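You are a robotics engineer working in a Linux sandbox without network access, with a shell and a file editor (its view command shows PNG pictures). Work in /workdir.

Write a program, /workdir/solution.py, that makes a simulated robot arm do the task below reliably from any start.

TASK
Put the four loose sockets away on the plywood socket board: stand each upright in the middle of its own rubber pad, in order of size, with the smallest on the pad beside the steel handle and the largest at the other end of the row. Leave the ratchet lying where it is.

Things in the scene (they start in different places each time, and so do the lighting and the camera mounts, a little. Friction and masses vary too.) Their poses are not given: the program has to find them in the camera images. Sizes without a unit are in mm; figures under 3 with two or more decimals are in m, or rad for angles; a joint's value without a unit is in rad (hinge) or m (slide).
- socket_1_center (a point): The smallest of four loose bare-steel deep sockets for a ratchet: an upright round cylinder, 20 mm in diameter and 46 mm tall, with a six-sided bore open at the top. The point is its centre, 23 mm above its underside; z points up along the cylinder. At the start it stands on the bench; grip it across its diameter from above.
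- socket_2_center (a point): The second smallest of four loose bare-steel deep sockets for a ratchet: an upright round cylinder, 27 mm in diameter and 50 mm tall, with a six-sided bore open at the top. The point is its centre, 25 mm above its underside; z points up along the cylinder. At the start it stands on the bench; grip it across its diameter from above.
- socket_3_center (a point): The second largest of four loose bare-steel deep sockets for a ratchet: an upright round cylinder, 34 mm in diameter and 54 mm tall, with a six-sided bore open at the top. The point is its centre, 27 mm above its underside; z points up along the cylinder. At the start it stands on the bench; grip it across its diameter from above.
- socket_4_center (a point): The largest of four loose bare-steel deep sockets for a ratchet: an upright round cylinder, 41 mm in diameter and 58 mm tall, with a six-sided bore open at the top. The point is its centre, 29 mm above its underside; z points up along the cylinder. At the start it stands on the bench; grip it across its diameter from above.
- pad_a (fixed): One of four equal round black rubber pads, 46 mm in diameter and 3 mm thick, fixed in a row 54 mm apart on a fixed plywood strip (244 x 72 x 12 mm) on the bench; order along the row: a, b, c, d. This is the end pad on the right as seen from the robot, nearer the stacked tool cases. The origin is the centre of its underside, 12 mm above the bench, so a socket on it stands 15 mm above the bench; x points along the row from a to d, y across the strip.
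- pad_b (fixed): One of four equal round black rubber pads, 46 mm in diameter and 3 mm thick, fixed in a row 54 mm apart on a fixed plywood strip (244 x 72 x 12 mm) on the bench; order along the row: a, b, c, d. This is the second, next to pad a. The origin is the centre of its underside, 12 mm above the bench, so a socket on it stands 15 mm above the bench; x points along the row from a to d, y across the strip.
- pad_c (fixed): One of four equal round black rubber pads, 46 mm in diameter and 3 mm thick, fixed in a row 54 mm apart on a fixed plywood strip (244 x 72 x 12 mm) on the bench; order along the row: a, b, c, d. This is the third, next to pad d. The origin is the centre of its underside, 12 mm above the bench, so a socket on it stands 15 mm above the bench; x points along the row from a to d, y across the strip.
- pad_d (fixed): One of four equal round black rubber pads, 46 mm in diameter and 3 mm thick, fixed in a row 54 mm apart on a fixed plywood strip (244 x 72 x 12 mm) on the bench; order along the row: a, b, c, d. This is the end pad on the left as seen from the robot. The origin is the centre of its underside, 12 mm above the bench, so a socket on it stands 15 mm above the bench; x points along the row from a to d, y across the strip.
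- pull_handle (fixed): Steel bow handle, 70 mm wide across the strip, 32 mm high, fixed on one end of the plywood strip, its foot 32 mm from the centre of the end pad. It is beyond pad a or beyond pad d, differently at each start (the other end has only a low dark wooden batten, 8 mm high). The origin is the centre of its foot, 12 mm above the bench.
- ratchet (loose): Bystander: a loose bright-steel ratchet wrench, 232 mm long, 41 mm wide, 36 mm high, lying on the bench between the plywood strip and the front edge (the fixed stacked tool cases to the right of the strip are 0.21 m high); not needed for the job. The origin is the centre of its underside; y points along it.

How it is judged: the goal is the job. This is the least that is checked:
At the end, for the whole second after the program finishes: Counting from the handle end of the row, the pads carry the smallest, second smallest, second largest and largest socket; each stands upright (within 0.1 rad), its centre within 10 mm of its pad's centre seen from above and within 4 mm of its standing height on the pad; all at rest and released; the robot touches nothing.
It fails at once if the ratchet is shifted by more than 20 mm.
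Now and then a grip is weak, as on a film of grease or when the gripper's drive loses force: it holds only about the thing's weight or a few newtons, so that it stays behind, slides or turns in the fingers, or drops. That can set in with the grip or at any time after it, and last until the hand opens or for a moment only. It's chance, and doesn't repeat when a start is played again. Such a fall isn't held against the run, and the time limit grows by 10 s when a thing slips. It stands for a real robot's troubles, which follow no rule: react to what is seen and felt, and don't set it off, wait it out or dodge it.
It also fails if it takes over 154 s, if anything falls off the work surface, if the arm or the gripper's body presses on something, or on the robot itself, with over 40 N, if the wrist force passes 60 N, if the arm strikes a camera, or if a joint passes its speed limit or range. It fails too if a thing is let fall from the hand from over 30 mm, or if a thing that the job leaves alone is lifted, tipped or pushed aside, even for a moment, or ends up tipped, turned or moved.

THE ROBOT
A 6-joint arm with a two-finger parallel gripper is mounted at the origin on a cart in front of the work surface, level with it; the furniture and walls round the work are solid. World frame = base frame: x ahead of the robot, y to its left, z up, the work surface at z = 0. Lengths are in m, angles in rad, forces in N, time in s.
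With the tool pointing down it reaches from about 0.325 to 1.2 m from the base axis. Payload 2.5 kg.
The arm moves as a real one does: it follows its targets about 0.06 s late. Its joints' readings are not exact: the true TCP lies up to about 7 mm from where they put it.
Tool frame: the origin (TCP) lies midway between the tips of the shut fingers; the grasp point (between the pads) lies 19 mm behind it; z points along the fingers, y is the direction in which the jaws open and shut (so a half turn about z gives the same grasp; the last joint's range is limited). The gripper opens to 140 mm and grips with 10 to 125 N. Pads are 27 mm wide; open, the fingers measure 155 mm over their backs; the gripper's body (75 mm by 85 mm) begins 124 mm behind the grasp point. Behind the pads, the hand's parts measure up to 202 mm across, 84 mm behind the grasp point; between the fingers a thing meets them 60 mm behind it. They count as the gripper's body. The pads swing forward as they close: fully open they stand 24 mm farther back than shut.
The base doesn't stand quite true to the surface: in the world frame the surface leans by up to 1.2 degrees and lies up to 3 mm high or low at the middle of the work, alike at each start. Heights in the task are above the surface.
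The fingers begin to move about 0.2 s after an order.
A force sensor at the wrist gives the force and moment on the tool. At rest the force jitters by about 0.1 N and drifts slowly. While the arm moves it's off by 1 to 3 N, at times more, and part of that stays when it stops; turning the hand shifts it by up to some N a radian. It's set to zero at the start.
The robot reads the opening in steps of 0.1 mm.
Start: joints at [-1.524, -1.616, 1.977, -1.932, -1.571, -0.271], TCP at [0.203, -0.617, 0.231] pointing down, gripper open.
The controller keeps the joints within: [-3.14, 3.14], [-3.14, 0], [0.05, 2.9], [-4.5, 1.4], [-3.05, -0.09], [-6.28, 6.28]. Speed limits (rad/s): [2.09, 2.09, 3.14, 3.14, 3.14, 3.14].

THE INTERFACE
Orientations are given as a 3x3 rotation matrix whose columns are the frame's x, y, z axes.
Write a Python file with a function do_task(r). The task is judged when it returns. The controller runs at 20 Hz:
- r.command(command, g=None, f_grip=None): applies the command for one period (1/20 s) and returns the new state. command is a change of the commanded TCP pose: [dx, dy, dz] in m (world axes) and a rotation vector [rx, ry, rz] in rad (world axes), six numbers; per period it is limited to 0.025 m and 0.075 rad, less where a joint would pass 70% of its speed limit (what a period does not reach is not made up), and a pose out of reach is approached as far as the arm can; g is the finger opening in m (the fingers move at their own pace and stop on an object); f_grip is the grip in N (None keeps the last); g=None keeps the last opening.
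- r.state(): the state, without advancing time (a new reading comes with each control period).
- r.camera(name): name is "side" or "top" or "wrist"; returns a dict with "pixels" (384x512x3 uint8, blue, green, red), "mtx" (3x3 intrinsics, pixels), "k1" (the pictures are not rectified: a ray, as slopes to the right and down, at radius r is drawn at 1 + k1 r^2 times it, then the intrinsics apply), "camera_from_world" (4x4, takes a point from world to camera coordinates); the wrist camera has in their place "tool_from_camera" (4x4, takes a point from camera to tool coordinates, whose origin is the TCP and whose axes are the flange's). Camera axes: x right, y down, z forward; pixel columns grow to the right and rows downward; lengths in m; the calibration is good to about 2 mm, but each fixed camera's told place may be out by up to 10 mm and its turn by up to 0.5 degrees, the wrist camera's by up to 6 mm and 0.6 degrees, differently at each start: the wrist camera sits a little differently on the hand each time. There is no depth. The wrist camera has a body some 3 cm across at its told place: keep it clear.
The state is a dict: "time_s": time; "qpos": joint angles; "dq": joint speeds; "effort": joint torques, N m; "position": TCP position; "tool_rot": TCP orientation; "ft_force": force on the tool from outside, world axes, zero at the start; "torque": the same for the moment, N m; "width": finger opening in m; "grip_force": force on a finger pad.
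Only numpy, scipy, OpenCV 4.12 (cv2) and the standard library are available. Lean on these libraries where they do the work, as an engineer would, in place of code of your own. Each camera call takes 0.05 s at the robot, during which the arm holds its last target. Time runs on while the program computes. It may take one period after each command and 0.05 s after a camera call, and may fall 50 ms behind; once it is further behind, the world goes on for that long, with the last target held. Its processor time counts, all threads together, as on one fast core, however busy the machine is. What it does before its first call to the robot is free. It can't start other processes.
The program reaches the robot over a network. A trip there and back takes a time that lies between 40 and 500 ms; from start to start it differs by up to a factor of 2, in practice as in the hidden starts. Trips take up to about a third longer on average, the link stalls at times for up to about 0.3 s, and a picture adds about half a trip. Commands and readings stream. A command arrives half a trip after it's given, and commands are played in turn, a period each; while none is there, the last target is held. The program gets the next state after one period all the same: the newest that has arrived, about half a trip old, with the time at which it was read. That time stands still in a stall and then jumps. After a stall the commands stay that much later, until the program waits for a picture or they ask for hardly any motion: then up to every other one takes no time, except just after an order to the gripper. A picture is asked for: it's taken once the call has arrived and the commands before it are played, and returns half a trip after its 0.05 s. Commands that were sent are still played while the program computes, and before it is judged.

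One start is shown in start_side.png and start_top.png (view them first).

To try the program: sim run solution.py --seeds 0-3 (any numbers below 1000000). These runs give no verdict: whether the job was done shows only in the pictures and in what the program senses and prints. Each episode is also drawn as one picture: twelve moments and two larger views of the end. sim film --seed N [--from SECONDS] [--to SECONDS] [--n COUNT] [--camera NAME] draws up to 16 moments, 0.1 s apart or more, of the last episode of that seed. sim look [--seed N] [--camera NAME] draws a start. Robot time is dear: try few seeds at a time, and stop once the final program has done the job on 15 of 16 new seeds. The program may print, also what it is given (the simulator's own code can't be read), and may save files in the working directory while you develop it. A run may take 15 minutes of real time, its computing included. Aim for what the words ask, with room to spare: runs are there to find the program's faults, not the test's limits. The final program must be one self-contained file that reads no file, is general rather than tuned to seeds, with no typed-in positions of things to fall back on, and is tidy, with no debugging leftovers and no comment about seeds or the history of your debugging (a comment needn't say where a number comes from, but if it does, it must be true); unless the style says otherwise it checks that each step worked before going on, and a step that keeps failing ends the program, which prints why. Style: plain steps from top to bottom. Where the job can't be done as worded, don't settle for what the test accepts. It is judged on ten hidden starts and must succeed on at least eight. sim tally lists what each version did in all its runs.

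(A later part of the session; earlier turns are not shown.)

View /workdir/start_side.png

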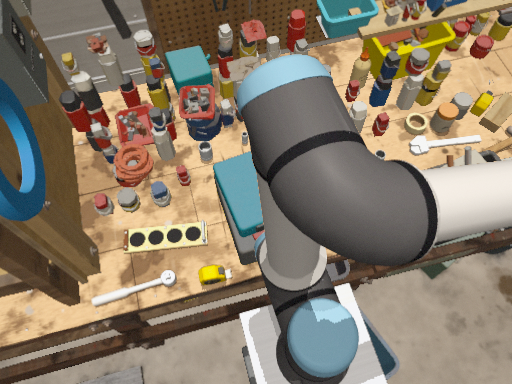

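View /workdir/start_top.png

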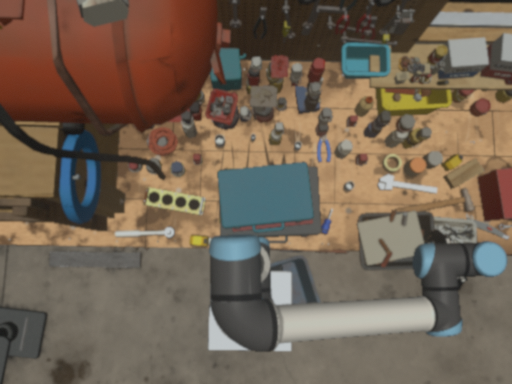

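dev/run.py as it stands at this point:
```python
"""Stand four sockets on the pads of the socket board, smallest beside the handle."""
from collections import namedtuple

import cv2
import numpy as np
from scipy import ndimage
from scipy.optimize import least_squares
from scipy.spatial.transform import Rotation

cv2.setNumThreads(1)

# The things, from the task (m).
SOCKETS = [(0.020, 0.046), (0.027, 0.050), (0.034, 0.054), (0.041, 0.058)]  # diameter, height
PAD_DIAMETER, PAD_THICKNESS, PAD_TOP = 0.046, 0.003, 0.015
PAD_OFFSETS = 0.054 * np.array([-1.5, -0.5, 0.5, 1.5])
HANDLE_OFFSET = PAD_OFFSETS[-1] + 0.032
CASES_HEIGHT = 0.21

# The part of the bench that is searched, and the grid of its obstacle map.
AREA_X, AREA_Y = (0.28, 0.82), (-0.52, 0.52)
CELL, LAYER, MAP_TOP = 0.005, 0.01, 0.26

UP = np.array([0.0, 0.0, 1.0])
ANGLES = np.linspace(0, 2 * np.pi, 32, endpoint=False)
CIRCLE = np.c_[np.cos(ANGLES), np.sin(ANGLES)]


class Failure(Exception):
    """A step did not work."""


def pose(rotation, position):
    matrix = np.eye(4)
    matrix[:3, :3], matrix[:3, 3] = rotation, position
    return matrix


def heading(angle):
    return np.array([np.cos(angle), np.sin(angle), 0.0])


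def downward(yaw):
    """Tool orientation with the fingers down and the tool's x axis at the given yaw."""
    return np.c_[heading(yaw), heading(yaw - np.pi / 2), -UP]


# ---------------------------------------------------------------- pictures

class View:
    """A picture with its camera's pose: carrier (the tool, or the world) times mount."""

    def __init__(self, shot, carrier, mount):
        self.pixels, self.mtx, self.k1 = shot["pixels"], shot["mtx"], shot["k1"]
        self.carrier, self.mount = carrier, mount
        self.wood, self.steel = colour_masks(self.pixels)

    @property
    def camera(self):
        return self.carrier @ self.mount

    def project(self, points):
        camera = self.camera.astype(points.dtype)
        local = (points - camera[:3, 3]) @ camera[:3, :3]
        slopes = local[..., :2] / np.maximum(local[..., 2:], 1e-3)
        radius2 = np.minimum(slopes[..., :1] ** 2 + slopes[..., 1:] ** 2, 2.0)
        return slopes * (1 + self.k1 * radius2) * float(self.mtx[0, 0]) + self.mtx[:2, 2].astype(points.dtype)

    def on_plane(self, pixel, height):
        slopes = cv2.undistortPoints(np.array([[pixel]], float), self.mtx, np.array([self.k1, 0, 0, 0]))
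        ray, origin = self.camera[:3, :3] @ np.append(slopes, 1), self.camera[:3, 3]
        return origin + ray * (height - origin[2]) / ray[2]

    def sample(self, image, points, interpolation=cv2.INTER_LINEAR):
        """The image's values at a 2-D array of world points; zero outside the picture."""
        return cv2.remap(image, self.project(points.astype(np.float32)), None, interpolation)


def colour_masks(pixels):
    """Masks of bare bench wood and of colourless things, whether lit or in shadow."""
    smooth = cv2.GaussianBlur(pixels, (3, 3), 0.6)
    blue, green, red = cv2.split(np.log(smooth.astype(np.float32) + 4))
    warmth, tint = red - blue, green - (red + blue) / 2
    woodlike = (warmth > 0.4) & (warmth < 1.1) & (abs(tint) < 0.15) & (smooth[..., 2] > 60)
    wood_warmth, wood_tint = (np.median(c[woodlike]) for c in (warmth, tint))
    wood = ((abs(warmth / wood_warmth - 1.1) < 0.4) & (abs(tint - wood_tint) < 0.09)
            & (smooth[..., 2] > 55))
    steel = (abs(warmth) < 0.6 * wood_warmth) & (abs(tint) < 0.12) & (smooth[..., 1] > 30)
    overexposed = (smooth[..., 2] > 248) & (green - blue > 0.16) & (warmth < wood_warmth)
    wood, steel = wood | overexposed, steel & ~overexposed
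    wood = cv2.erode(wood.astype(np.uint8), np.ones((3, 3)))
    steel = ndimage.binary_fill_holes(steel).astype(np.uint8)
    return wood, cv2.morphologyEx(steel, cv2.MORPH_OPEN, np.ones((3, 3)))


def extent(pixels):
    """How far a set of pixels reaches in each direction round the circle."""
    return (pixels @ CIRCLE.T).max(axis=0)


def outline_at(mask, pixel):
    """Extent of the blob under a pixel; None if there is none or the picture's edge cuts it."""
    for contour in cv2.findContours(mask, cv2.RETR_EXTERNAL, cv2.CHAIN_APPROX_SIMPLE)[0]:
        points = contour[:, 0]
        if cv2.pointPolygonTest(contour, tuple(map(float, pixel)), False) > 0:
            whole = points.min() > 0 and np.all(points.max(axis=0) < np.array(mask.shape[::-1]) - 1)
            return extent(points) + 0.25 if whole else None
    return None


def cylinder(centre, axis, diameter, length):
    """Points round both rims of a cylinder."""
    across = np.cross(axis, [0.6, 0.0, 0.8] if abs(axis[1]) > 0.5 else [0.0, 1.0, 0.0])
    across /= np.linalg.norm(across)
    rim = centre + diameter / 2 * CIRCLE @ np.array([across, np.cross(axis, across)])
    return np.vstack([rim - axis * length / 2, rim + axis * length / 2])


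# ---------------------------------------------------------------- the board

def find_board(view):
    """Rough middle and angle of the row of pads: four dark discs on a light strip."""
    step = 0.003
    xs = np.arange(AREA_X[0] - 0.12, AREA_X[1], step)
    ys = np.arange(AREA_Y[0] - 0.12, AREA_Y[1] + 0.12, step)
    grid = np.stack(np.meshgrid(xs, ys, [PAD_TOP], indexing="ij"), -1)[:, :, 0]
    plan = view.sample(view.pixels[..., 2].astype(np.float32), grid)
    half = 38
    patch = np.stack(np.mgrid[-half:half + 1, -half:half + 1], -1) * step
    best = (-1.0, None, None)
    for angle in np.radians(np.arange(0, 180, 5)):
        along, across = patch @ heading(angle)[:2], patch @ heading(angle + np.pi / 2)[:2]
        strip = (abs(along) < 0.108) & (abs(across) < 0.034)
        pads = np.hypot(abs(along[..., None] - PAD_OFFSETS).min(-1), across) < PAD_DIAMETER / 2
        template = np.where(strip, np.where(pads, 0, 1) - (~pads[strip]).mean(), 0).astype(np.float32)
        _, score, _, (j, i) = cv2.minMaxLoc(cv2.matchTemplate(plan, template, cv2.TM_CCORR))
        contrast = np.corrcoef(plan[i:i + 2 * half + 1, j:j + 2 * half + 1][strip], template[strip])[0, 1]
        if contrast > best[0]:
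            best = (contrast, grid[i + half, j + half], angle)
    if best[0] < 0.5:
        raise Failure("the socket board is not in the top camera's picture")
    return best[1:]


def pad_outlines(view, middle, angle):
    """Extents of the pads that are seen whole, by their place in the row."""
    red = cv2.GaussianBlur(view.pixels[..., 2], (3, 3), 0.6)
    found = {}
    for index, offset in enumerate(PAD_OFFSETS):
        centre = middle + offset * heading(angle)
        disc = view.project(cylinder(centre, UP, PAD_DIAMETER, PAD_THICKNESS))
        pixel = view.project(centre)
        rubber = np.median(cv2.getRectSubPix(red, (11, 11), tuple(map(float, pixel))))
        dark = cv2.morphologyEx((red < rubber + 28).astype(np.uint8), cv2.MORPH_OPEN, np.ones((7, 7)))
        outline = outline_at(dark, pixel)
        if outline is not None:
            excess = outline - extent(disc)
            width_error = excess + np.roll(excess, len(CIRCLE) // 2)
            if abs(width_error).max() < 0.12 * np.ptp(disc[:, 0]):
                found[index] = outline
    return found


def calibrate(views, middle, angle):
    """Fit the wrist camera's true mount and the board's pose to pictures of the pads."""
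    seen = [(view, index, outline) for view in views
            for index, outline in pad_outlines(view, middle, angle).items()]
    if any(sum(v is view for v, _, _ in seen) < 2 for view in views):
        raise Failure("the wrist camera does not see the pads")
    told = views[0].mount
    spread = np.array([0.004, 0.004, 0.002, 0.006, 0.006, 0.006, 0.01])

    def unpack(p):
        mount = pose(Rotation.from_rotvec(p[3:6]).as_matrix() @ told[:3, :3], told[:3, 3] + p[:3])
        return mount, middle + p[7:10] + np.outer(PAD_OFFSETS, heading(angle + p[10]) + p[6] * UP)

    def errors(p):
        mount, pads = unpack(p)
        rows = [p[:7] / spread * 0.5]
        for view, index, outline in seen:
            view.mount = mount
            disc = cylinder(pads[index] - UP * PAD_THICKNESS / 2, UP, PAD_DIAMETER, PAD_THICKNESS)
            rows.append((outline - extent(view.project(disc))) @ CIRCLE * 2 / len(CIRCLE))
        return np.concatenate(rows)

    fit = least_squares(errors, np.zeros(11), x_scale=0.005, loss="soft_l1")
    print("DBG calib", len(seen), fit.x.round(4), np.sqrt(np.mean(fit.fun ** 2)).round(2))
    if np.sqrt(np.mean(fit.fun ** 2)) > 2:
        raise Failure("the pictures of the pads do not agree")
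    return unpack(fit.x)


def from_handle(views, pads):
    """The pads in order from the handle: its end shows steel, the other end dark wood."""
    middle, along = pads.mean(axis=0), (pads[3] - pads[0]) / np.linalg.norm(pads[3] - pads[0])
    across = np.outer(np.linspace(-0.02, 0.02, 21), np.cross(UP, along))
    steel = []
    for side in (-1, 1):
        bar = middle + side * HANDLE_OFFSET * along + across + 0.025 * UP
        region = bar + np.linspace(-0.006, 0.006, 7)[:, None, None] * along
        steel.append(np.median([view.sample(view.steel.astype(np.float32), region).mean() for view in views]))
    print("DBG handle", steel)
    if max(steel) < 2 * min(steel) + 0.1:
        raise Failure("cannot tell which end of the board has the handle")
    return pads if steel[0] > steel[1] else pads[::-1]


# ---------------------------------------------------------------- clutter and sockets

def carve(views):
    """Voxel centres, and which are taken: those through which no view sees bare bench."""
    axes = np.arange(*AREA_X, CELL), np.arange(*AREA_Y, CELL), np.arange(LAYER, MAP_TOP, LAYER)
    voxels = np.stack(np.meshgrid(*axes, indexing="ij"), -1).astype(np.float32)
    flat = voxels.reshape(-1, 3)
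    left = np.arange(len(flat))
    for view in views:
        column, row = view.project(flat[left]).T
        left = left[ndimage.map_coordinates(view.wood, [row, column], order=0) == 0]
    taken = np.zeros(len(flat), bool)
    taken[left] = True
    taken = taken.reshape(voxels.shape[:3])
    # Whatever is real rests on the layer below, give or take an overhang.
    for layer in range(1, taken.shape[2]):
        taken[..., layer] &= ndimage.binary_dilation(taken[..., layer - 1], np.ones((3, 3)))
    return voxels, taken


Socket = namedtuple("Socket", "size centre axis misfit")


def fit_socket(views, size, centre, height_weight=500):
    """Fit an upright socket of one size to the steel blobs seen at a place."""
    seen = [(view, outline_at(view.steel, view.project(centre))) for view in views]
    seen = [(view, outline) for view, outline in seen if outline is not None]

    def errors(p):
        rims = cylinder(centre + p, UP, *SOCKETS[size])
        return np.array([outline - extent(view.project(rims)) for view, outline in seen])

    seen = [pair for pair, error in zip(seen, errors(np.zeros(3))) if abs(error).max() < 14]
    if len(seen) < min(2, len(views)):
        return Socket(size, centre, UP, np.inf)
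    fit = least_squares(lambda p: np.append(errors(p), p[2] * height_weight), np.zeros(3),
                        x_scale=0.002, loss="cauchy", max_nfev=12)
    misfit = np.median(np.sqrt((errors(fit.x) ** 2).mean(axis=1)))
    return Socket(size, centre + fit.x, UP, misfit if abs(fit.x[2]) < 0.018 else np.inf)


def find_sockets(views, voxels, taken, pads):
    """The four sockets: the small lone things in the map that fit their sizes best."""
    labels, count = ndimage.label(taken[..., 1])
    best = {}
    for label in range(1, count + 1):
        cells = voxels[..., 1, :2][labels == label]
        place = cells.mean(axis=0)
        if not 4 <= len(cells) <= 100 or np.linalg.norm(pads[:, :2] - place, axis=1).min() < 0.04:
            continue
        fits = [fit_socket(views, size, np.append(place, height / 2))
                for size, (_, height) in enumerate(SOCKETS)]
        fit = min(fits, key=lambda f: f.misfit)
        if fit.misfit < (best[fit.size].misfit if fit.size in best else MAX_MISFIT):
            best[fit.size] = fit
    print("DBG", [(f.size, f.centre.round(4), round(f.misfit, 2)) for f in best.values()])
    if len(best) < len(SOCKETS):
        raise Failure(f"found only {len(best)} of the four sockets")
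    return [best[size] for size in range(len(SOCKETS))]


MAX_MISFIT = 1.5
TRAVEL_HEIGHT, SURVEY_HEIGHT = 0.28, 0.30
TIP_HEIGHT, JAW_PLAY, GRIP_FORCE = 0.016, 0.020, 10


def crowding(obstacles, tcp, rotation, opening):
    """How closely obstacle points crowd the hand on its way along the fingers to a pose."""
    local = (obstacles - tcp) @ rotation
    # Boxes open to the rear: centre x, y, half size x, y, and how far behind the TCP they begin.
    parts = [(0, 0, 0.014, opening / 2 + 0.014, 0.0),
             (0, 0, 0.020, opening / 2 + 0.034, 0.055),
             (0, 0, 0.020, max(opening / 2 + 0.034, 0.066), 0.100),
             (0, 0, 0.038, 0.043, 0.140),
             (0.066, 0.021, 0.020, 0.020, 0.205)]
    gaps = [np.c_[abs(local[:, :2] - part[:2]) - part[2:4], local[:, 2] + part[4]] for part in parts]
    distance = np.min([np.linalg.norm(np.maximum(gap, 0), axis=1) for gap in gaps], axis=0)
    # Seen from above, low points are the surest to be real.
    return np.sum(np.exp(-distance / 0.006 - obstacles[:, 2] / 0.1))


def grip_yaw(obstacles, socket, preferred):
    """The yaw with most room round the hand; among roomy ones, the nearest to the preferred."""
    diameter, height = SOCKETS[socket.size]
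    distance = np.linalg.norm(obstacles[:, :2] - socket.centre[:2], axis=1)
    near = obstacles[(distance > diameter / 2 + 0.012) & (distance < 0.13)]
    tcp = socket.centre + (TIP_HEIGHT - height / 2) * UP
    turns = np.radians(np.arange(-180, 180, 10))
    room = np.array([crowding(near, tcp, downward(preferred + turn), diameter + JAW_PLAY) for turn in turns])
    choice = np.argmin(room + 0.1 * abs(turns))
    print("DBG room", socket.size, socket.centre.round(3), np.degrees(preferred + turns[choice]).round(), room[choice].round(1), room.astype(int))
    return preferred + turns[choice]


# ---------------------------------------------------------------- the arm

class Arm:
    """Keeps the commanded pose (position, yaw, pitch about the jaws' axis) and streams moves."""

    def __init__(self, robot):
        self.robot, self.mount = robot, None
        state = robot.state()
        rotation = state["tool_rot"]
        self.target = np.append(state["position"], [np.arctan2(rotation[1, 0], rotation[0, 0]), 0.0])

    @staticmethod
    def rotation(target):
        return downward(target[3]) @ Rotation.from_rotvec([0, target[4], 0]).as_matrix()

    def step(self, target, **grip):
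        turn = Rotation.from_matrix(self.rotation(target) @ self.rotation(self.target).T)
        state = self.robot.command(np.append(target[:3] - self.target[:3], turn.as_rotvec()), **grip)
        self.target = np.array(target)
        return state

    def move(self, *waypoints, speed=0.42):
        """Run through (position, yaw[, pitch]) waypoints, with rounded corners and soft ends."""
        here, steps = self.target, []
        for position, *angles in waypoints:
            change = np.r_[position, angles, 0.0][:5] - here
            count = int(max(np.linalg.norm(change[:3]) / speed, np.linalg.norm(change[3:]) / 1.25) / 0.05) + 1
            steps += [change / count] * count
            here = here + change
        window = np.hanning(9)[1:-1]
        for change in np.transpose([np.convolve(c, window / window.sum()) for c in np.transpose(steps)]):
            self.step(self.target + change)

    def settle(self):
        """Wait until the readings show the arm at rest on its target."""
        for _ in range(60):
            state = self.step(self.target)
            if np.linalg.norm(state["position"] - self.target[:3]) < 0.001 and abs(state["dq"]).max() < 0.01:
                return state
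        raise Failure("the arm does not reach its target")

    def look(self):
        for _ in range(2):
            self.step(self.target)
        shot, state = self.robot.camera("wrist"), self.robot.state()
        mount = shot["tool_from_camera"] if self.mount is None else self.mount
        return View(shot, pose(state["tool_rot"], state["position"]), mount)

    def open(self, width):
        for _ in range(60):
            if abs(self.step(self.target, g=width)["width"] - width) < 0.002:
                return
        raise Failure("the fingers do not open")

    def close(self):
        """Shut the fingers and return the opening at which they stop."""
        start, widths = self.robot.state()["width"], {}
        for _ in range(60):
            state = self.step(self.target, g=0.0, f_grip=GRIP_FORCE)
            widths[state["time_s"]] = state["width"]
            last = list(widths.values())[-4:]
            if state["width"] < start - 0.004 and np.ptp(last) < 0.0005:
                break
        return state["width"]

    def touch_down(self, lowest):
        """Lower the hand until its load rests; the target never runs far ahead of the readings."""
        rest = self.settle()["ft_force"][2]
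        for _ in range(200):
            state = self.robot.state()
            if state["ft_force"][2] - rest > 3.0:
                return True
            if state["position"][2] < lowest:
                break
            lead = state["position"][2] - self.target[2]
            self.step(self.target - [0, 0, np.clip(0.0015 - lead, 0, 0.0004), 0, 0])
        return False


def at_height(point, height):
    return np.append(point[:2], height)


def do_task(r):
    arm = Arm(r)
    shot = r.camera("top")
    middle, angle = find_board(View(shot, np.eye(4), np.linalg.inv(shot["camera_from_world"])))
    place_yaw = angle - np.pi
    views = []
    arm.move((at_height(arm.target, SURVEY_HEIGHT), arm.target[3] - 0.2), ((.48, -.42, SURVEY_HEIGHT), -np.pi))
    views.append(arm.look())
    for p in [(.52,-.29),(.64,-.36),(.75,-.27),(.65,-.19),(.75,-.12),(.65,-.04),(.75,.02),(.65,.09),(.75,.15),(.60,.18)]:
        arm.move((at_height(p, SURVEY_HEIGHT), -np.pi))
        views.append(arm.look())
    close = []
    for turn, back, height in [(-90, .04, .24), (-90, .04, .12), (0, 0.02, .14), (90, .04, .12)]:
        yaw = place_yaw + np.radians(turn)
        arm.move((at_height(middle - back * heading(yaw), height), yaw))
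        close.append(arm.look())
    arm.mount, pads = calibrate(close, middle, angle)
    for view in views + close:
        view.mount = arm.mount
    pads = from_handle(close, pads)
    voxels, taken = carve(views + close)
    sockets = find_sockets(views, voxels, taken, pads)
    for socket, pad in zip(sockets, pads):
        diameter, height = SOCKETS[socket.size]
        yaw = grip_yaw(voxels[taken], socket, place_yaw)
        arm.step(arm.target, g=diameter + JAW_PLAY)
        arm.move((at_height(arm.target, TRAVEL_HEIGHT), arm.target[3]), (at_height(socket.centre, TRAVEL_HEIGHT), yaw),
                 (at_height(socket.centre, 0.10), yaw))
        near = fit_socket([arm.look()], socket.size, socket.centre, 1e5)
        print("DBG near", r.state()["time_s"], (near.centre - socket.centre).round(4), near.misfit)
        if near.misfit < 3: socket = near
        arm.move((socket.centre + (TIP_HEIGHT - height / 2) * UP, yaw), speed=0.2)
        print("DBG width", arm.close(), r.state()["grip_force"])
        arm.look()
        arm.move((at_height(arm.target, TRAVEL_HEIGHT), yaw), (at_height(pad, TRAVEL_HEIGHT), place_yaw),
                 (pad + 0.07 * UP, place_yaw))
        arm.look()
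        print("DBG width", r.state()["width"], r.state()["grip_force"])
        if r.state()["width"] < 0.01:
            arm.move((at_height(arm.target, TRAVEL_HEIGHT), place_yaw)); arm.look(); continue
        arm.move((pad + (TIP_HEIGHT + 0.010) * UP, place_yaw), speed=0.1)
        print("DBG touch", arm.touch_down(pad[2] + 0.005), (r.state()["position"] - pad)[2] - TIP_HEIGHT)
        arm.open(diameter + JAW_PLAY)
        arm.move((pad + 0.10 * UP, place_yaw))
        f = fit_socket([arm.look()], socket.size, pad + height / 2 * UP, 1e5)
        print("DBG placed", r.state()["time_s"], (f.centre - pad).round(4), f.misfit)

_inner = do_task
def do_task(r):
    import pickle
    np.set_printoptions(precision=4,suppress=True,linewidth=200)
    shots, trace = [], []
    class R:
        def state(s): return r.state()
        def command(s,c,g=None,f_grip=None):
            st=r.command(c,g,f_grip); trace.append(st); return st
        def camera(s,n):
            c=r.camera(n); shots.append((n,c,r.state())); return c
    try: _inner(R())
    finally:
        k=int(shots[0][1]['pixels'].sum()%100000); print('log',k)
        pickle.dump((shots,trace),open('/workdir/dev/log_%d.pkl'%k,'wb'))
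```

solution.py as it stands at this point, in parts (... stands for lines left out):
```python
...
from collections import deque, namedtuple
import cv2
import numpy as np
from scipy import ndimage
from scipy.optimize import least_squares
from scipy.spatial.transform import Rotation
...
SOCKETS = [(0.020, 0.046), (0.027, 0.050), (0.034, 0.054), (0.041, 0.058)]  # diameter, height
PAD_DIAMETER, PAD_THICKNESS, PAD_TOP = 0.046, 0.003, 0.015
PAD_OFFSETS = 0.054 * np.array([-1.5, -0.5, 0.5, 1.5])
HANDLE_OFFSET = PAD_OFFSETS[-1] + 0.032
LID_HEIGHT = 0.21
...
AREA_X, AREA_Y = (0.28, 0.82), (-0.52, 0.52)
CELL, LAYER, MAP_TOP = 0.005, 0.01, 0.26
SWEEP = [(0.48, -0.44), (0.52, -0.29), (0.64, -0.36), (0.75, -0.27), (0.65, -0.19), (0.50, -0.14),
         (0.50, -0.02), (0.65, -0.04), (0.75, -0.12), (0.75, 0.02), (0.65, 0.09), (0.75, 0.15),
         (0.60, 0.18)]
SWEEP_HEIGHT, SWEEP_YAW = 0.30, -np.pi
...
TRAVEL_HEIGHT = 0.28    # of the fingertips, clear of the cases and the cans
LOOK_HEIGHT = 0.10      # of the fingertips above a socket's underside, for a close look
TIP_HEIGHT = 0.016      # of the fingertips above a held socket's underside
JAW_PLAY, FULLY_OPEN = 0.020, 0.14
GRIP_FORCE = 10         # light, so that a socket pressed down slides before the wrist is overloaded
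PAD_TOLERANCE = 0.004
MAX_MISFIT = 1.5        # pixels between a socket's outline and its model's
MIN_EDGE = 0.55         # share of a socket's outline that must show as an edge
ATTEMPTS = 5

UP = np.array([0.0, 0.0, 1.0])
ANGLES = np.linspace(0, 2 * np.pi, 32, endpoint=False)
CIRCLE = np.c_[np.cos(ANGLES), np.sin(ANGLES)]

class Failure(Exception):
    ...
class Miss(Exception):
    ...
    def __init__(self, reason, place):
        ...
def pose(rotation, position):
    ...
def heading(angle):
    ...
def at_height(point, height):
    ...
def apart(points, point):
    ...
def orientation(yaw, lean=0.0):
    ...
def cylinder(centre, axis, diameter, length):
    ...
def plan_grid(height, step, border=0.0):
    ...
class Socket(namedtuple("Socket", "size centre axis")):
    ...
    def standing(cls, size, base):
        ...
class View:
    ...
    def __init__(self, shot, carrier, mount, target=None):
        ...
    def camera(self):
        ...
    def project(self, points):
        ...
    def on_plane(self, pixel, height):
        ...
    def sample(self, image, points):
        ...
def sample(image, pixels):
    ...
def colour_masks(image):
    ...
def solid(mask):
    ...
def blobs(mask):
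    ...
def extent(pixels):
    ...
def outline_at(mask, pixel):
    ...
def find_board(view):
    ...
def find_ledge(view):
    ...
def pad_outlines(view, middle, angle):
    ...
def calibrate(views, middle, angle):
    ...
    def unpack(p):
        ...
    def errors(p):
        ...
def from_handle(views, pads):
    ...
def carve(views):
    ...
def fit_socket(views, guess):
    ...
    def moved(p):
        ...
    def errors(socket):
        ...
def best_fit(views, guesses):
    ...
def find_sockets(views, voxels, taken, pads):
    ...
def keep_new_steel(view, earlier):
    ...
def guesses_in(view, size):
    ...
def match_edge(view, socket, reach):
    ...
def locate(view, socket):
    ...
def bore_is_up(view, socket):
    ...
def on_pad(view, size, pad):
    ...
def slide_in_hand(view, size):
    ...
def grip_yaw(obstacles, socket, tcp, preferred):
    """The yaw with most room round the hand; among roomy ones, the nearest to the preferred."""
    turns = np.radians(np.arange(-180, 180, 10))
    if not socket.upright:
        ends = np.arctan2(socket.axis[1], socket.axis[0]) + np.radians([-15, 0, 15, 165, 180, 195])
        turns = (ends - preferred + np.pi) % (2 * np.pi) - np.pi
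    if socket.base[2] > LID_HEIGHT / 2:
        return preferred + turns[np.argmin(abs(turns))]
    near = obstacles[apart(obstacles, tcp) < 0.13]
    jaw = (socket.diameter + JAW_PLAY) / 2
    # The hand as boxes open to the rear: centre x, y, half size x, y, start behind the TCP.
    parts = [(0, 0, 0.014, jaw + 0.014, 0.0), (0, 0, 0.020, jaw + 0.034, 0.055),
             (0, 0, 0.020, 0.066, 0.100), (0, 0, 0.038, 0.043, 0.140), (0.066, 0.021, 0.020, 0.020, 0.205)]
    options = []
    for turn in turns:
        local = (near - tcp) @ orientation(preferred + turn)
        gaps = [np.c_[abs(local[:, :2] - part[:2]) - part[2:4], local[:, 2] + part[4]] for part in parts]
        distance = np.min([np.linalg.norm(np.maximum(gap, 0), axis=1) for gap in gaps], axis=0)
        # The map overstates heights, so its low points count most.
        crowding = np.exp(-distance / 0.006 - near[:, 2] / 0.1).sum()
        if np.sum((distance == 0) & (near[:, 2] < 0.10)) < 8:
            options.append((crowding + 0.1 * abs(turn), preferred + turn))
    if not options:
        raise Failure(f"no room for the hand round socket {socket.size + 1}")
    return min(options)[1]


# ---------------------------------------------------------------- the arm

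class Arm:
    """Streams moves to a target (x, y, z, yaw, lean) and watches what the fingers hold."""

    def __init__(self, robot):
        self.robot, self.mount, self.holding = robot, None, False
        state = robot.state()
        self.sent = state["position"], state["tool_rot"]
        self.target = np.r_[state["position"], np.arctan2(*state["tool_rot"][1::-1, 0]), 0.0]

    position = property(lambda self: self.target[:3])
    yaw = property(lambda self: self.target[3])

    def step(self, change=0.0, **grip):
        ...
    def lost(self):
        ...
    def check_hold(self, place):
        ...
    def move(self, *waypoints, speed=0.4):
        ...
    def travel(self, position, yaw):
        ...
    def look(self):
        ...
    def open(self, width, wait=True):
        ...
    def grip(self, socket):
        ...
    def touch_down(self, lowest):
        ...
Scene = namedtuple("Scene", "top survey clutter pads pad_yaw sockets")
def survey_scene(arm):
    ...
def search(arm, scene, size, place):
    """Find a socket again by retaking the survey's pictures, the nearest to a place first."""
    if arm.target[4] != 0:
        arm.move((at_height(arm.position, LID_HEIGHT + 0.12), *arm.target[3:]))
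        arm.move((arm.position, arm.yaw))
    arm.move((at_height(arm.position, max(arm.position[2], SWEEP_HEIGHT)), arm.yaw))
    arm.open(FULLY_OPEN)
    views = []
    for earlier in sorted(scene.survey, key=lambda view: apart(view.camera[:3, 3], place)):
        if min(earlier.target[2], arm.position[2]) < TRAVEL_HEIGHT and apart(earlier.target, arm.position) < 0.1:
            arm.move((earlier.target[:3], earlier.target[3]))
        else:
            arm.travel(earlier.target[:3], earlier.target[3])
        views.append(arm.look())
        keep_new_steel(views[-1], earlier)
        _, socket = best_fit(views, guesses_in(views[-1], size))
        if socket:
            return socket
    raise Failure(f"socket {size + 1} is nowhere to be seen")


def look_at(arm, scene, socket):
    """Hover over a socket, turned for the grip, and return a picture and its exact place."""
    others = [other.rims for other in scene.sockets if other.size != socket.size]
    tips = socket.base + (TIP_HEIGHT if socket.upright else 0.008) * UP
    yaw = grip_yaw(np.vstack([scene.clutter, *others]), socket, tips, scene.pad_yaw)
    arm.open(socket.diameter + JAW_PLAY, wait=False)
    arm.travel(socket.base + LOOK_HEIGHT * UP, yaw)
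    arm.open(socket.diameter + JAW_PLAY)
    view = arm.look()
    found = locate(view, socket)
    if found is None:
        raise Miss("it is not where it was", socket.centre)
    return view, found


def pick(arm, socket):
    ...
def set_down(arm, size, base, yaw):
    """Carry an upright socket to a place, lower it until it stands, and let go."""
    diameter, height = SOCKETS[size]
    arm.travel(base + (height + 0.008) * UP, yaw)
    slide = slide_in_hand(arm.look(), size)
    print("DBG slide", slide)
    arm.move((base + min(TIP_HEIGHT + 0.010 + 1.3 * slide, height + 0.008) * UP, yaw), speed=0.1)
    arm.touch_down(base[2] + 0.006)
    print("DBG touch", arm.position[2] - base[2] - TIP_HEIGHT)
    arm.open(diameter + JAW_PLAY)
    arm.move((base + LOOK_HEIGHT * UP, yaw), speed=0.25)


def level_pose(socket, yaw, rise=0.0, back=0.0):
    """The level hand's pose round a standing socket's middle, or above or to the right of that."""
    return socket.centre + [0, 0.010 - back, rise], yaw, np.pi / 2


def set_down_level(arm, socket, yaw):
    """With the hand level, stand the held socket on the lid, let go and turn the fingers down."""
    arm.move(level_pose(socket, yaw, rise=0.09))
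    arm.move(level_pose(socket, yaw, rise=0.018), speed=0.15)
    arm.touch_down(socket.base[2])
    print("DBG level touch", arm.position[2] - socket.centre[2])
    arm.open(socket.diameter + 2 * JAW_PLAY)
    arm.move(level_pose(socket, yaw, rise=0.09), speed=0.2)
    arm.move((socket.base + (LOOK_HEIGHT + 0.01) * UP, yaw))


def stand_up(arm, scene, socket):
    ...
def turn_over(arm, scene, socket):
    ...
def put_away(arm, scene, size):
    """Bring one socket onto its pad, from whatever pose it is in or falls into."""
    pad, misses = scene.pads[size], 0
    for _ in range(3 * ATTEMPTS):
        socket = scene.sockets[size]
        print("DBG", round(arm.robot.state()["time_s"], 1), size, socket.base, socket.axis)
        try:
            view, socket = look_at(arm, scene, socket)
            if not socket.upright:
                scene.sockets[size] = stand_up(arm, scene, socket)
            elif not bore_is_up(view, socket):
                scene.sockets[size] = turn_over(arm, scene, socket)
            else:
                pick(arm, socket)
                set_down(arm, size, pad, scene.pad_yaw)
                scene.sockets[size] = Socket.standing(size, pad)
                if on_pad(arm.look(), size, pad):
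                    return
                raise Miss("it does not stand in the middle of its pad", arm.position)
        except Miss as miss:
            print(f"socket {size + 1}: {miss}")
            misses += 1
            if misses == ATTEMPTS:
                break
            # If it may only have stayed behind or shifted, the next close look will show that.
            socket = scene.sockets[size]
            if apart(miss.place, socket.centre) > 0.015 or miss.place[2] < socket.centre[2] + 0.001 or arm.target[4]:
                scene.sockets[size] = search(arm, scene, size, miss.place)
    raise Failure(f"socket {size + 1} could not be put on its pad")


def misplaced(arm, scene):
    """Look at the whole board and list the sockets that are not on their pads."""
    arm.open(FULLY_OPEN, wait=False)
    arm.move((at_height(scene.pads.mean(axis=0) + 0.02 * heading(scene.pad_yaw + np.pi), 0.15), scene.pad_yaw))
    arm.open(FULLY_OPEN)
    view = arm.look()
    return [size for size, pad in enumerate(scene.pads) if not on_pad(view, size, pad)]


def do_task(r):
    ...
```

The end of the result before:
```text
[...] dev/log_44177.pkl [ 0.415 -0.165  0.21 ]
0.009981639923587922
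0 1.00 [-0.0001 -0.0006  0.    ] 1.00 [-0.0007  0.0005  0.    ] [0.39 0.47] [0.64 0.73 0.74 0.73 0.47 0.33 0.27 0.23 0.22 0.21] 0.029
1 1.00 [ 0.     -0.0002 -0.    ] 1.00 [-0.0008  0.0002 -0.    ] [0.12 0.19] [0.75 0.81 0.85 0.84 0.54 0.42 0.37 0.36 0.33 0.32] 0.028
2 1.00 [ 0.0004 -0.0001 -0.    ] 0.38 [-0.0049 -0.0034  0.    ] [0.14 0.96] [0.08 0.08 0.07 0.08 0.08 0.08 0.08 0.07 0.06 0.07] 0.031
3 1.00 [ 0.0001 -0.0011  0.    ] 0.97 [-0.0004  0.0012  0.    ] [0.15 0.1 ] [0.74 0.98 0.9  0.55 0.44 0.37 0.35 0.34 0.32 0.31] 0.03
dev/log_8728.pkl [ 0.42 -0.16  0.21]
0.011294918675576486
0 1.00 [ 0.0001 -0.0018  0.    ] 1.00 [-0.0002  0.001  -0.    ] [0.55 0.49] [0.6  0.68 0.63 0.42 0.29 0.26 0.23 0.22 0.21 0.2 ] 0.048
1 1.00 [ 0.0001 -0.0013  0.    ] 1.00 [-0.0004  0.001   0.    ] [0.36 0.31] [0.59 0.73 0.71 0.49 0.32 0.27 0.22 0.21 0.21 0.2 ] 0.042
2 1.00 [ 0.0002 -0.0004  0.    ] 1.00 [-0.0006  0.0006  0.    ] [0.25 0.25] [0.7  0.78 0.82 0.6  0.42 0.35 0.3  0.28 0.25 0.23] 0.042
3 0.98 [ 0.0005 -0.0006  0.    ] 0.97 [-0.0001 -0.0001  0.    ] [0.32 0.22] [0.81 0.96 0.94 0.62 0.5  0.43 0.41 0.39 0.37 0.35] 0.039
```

```bash
cd /workdir; python3 - <<'E'
s=open('solution.py').read()
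def rep(a,b):
    global s
    assert s.count(a)==1,a
    s=s.replace(a,b)
rep("MIN_EDGE = 0.55 ","MIN_EDGE = 0.65 ")
rep("20) < 0.7\n","20) < 0.75\n")
rep("TIP_HEIGHT + 0.010 + 1.3 * slide","TIP_HEIGHT + 0.006 + 1.2 * slide")
rep("""    if arm.target[4] != 0:
        arm.move((at_height(arm.position, LID_HEIGHT + 0.12), *arm.target[3:]))
        arm.move((arm.position, arm.yaw))
""","")
rep("""        if min(earlier.target[2], arm.position[2]) < TRAVEL_HEIGHT and apart(earlier.target, arm.position) < 0.1:
            arm.move((earlier.target[:3], earlier.target[3]))
        else:
            arm.travel(earlier.target[:3], earlier.target[3])
""","""        arm.travel(earlier.target[:3], earlier.target[3])
""")
rep('''    """Hover over a socket, turned for the grip, and return a picture and its exact place."""''','''    """Hover over a socket, turned for the grip, and take a picture."""''')
rep("""    view = arm.look()
    found = locate(view, socket)
    if found is None:
        raise Miss("it is not where it was", socket.centre)
    return view, found
""","""    return arm.look()
""")
rep("""        socket = scene.sockets[size]
        print("DBG", round(arm.robot.state()["time_s"], 1), size, socket.base, socket.axis)
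        try:
            view, socket = look_at(arm, scene, socket)
            if not socket.upright:
""","""        print("DBG", round(arm.robot.state()["time_s"], 1), size, scene.sockets[size].base, scene.sockets[size].axis)
        view = look_at(arm, scene, scene.sockets[size])
        socket = locate(view, scene.sockets[size])
        try:
            if socket is None:
                scene.sockets[size] = search(arm, scene, size, scene.sockets[size].centre)
            elif not socket.upright:
""")
rep("""            # If it may only have stayed behind or shifted, the next close look will show that.
            socket = scene.sockets[size]
            if apart(miss.place, socket.centre) > 0.015 or miss.place[2] < socket.centre[2] + 0.001 or arm.target[4]:
""","""            if abs(arm.lean) > 0.01:
                straighten(arm)
            # A socket that only stayed behind or shifted shows in the next close look.
            if apart(miss.place, scene.sockets[size].centre) > 0.015:
""")
rep("""    arm.move(level_pose(socket, yaw, rise=0.09), speed=0.2)
    arm.move((socket.base + (LOOK_HEIGHT + 0.01) * UP, yaw))
""","""    straighten(arm)
""")
rep('''def set_down_level(''','''def straighten(arm):
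    """Lift the leaning hand clear of anything on the lid and turn the fingers down."""
    arm.move((at_height(arm.position, LID_HEIGHT + 0.115), arm.yaw, arm.lean), speed=0.2)
    arm.move((arm.position, arm.yaw))


def set_down_level(''')
rep("    yaw = property(lambda self: self.target[3])\n","    yaw = property(lambda self: self.target[3])\n    lean = property(lambda self: self.target[4])\n")
rep('''def level_pose(socket, yaw, rise=0.0, back=0.0):
    """The level hand's pose round a standing socket's middle, or above or to the right of that."""
    return socket.centre + [0, 0.010 - back, rise], yaw, np.pi / 2''','''def level_pose(socket, yaw, rise=0.0):
    """The pose of the level hand, come from the right, round a standing socket's middle or above it."""
    return socket.centre + [0, 0.010, rise], yaw, np.pi / 2''')
open('solution.py','w').write(s)
E
cat > dev/mk.py <<'E'
import sys
drop=sys.argv[1] if len(sys.argv)>1 else "False"
open('/workdir/dev/run.py','w').write(open('/workdir/solution.py').read()+'''

_inner = do_task
def do_task(r):
    import pickle
    np.set_printoptions(precision=3,suppress=True,linewidth=200)
    shots, trace = [], []; inj=dict(n=-1)
    class R:
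        def state(s): return r.state()
        def command(s,c,g=None,f_grip=None):
            st=r.state(); x,y,z=st['position']; w=st['width']
            if inj['n']<0 and st['grip_force']>5 and (%s): inj['n']=0; print('INJECT',st['time_s'],st['position'],w); g=w+.008
            if inj['n']>=0:
                inj['n']+=1
                if inj['n']==7: g=0.0
            st=r.command(c,g,f_grip); trace.append(st); return st
        def camera(s,n):
            c=r.camera(n); shots.append((n,c,r.state())); return c
    try: _inner(R())
    finally:
        k=int(shots[0][1]['pixels'].sum()%%100000); print('log',k)
        pickle.dump((shots,trace),open('/workdir/dev/log_%%d.pkl'%%k,'wb'))
'''%drop)
E
mv dev/log_* dev/old; python3 dev/mk.py "z>.2 and x>.6 and y>-.1"; sim run dev/run.py --seeds 10
```

```text
seed 10: stopped at 121.24 s: the force at the wrist passed 60 N (121.24 s, 0.88 s of it while the program computed)
  peaks (forces smoothed over 0.04 s; joint_speed as a share of its limit): {'wrist_N': 61.32, 'joint_speed': 0.48}
  printed:
    DBG 22.1 0 [ 0.656 -0.183 -0.008] [0. 0. 1.]
    INJECT 28.425 [ 0.625 -0.099  0.28 ] 0.018144
    socket 1: it slipped out of the fingers
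    DBG 33.9 0 [ 0.513  0.194 -0.009] [-0.538  0.724 -0.432]
    DBG level touch -0.016206290078556257
    DBG 58.0 0 [ 0.425 -0.15   0.21 ] [0. 0. 1.]
    DBG level touch -0.022440917924881038
    DBG 82.1 0 [ 0.42  -0.152  0.21 ] [0. 0. 1.]
    DBG level touch -0.023918203033930885
    DBG 107.4 0 [ 0.415 -0.154  0.21 ] [0. 0. 1.]
    DBG slide 0.015
    DBG touch 0.023141135794064516
    socket 1: it does not stand in the middle of its pad
    DBG 118.2 0 [0.454 0.366 0.009] [0. 0. 1.]
    log 46956
seed 10 drawn, picture: /workdir/pics/film_18_10.png
1 run
```

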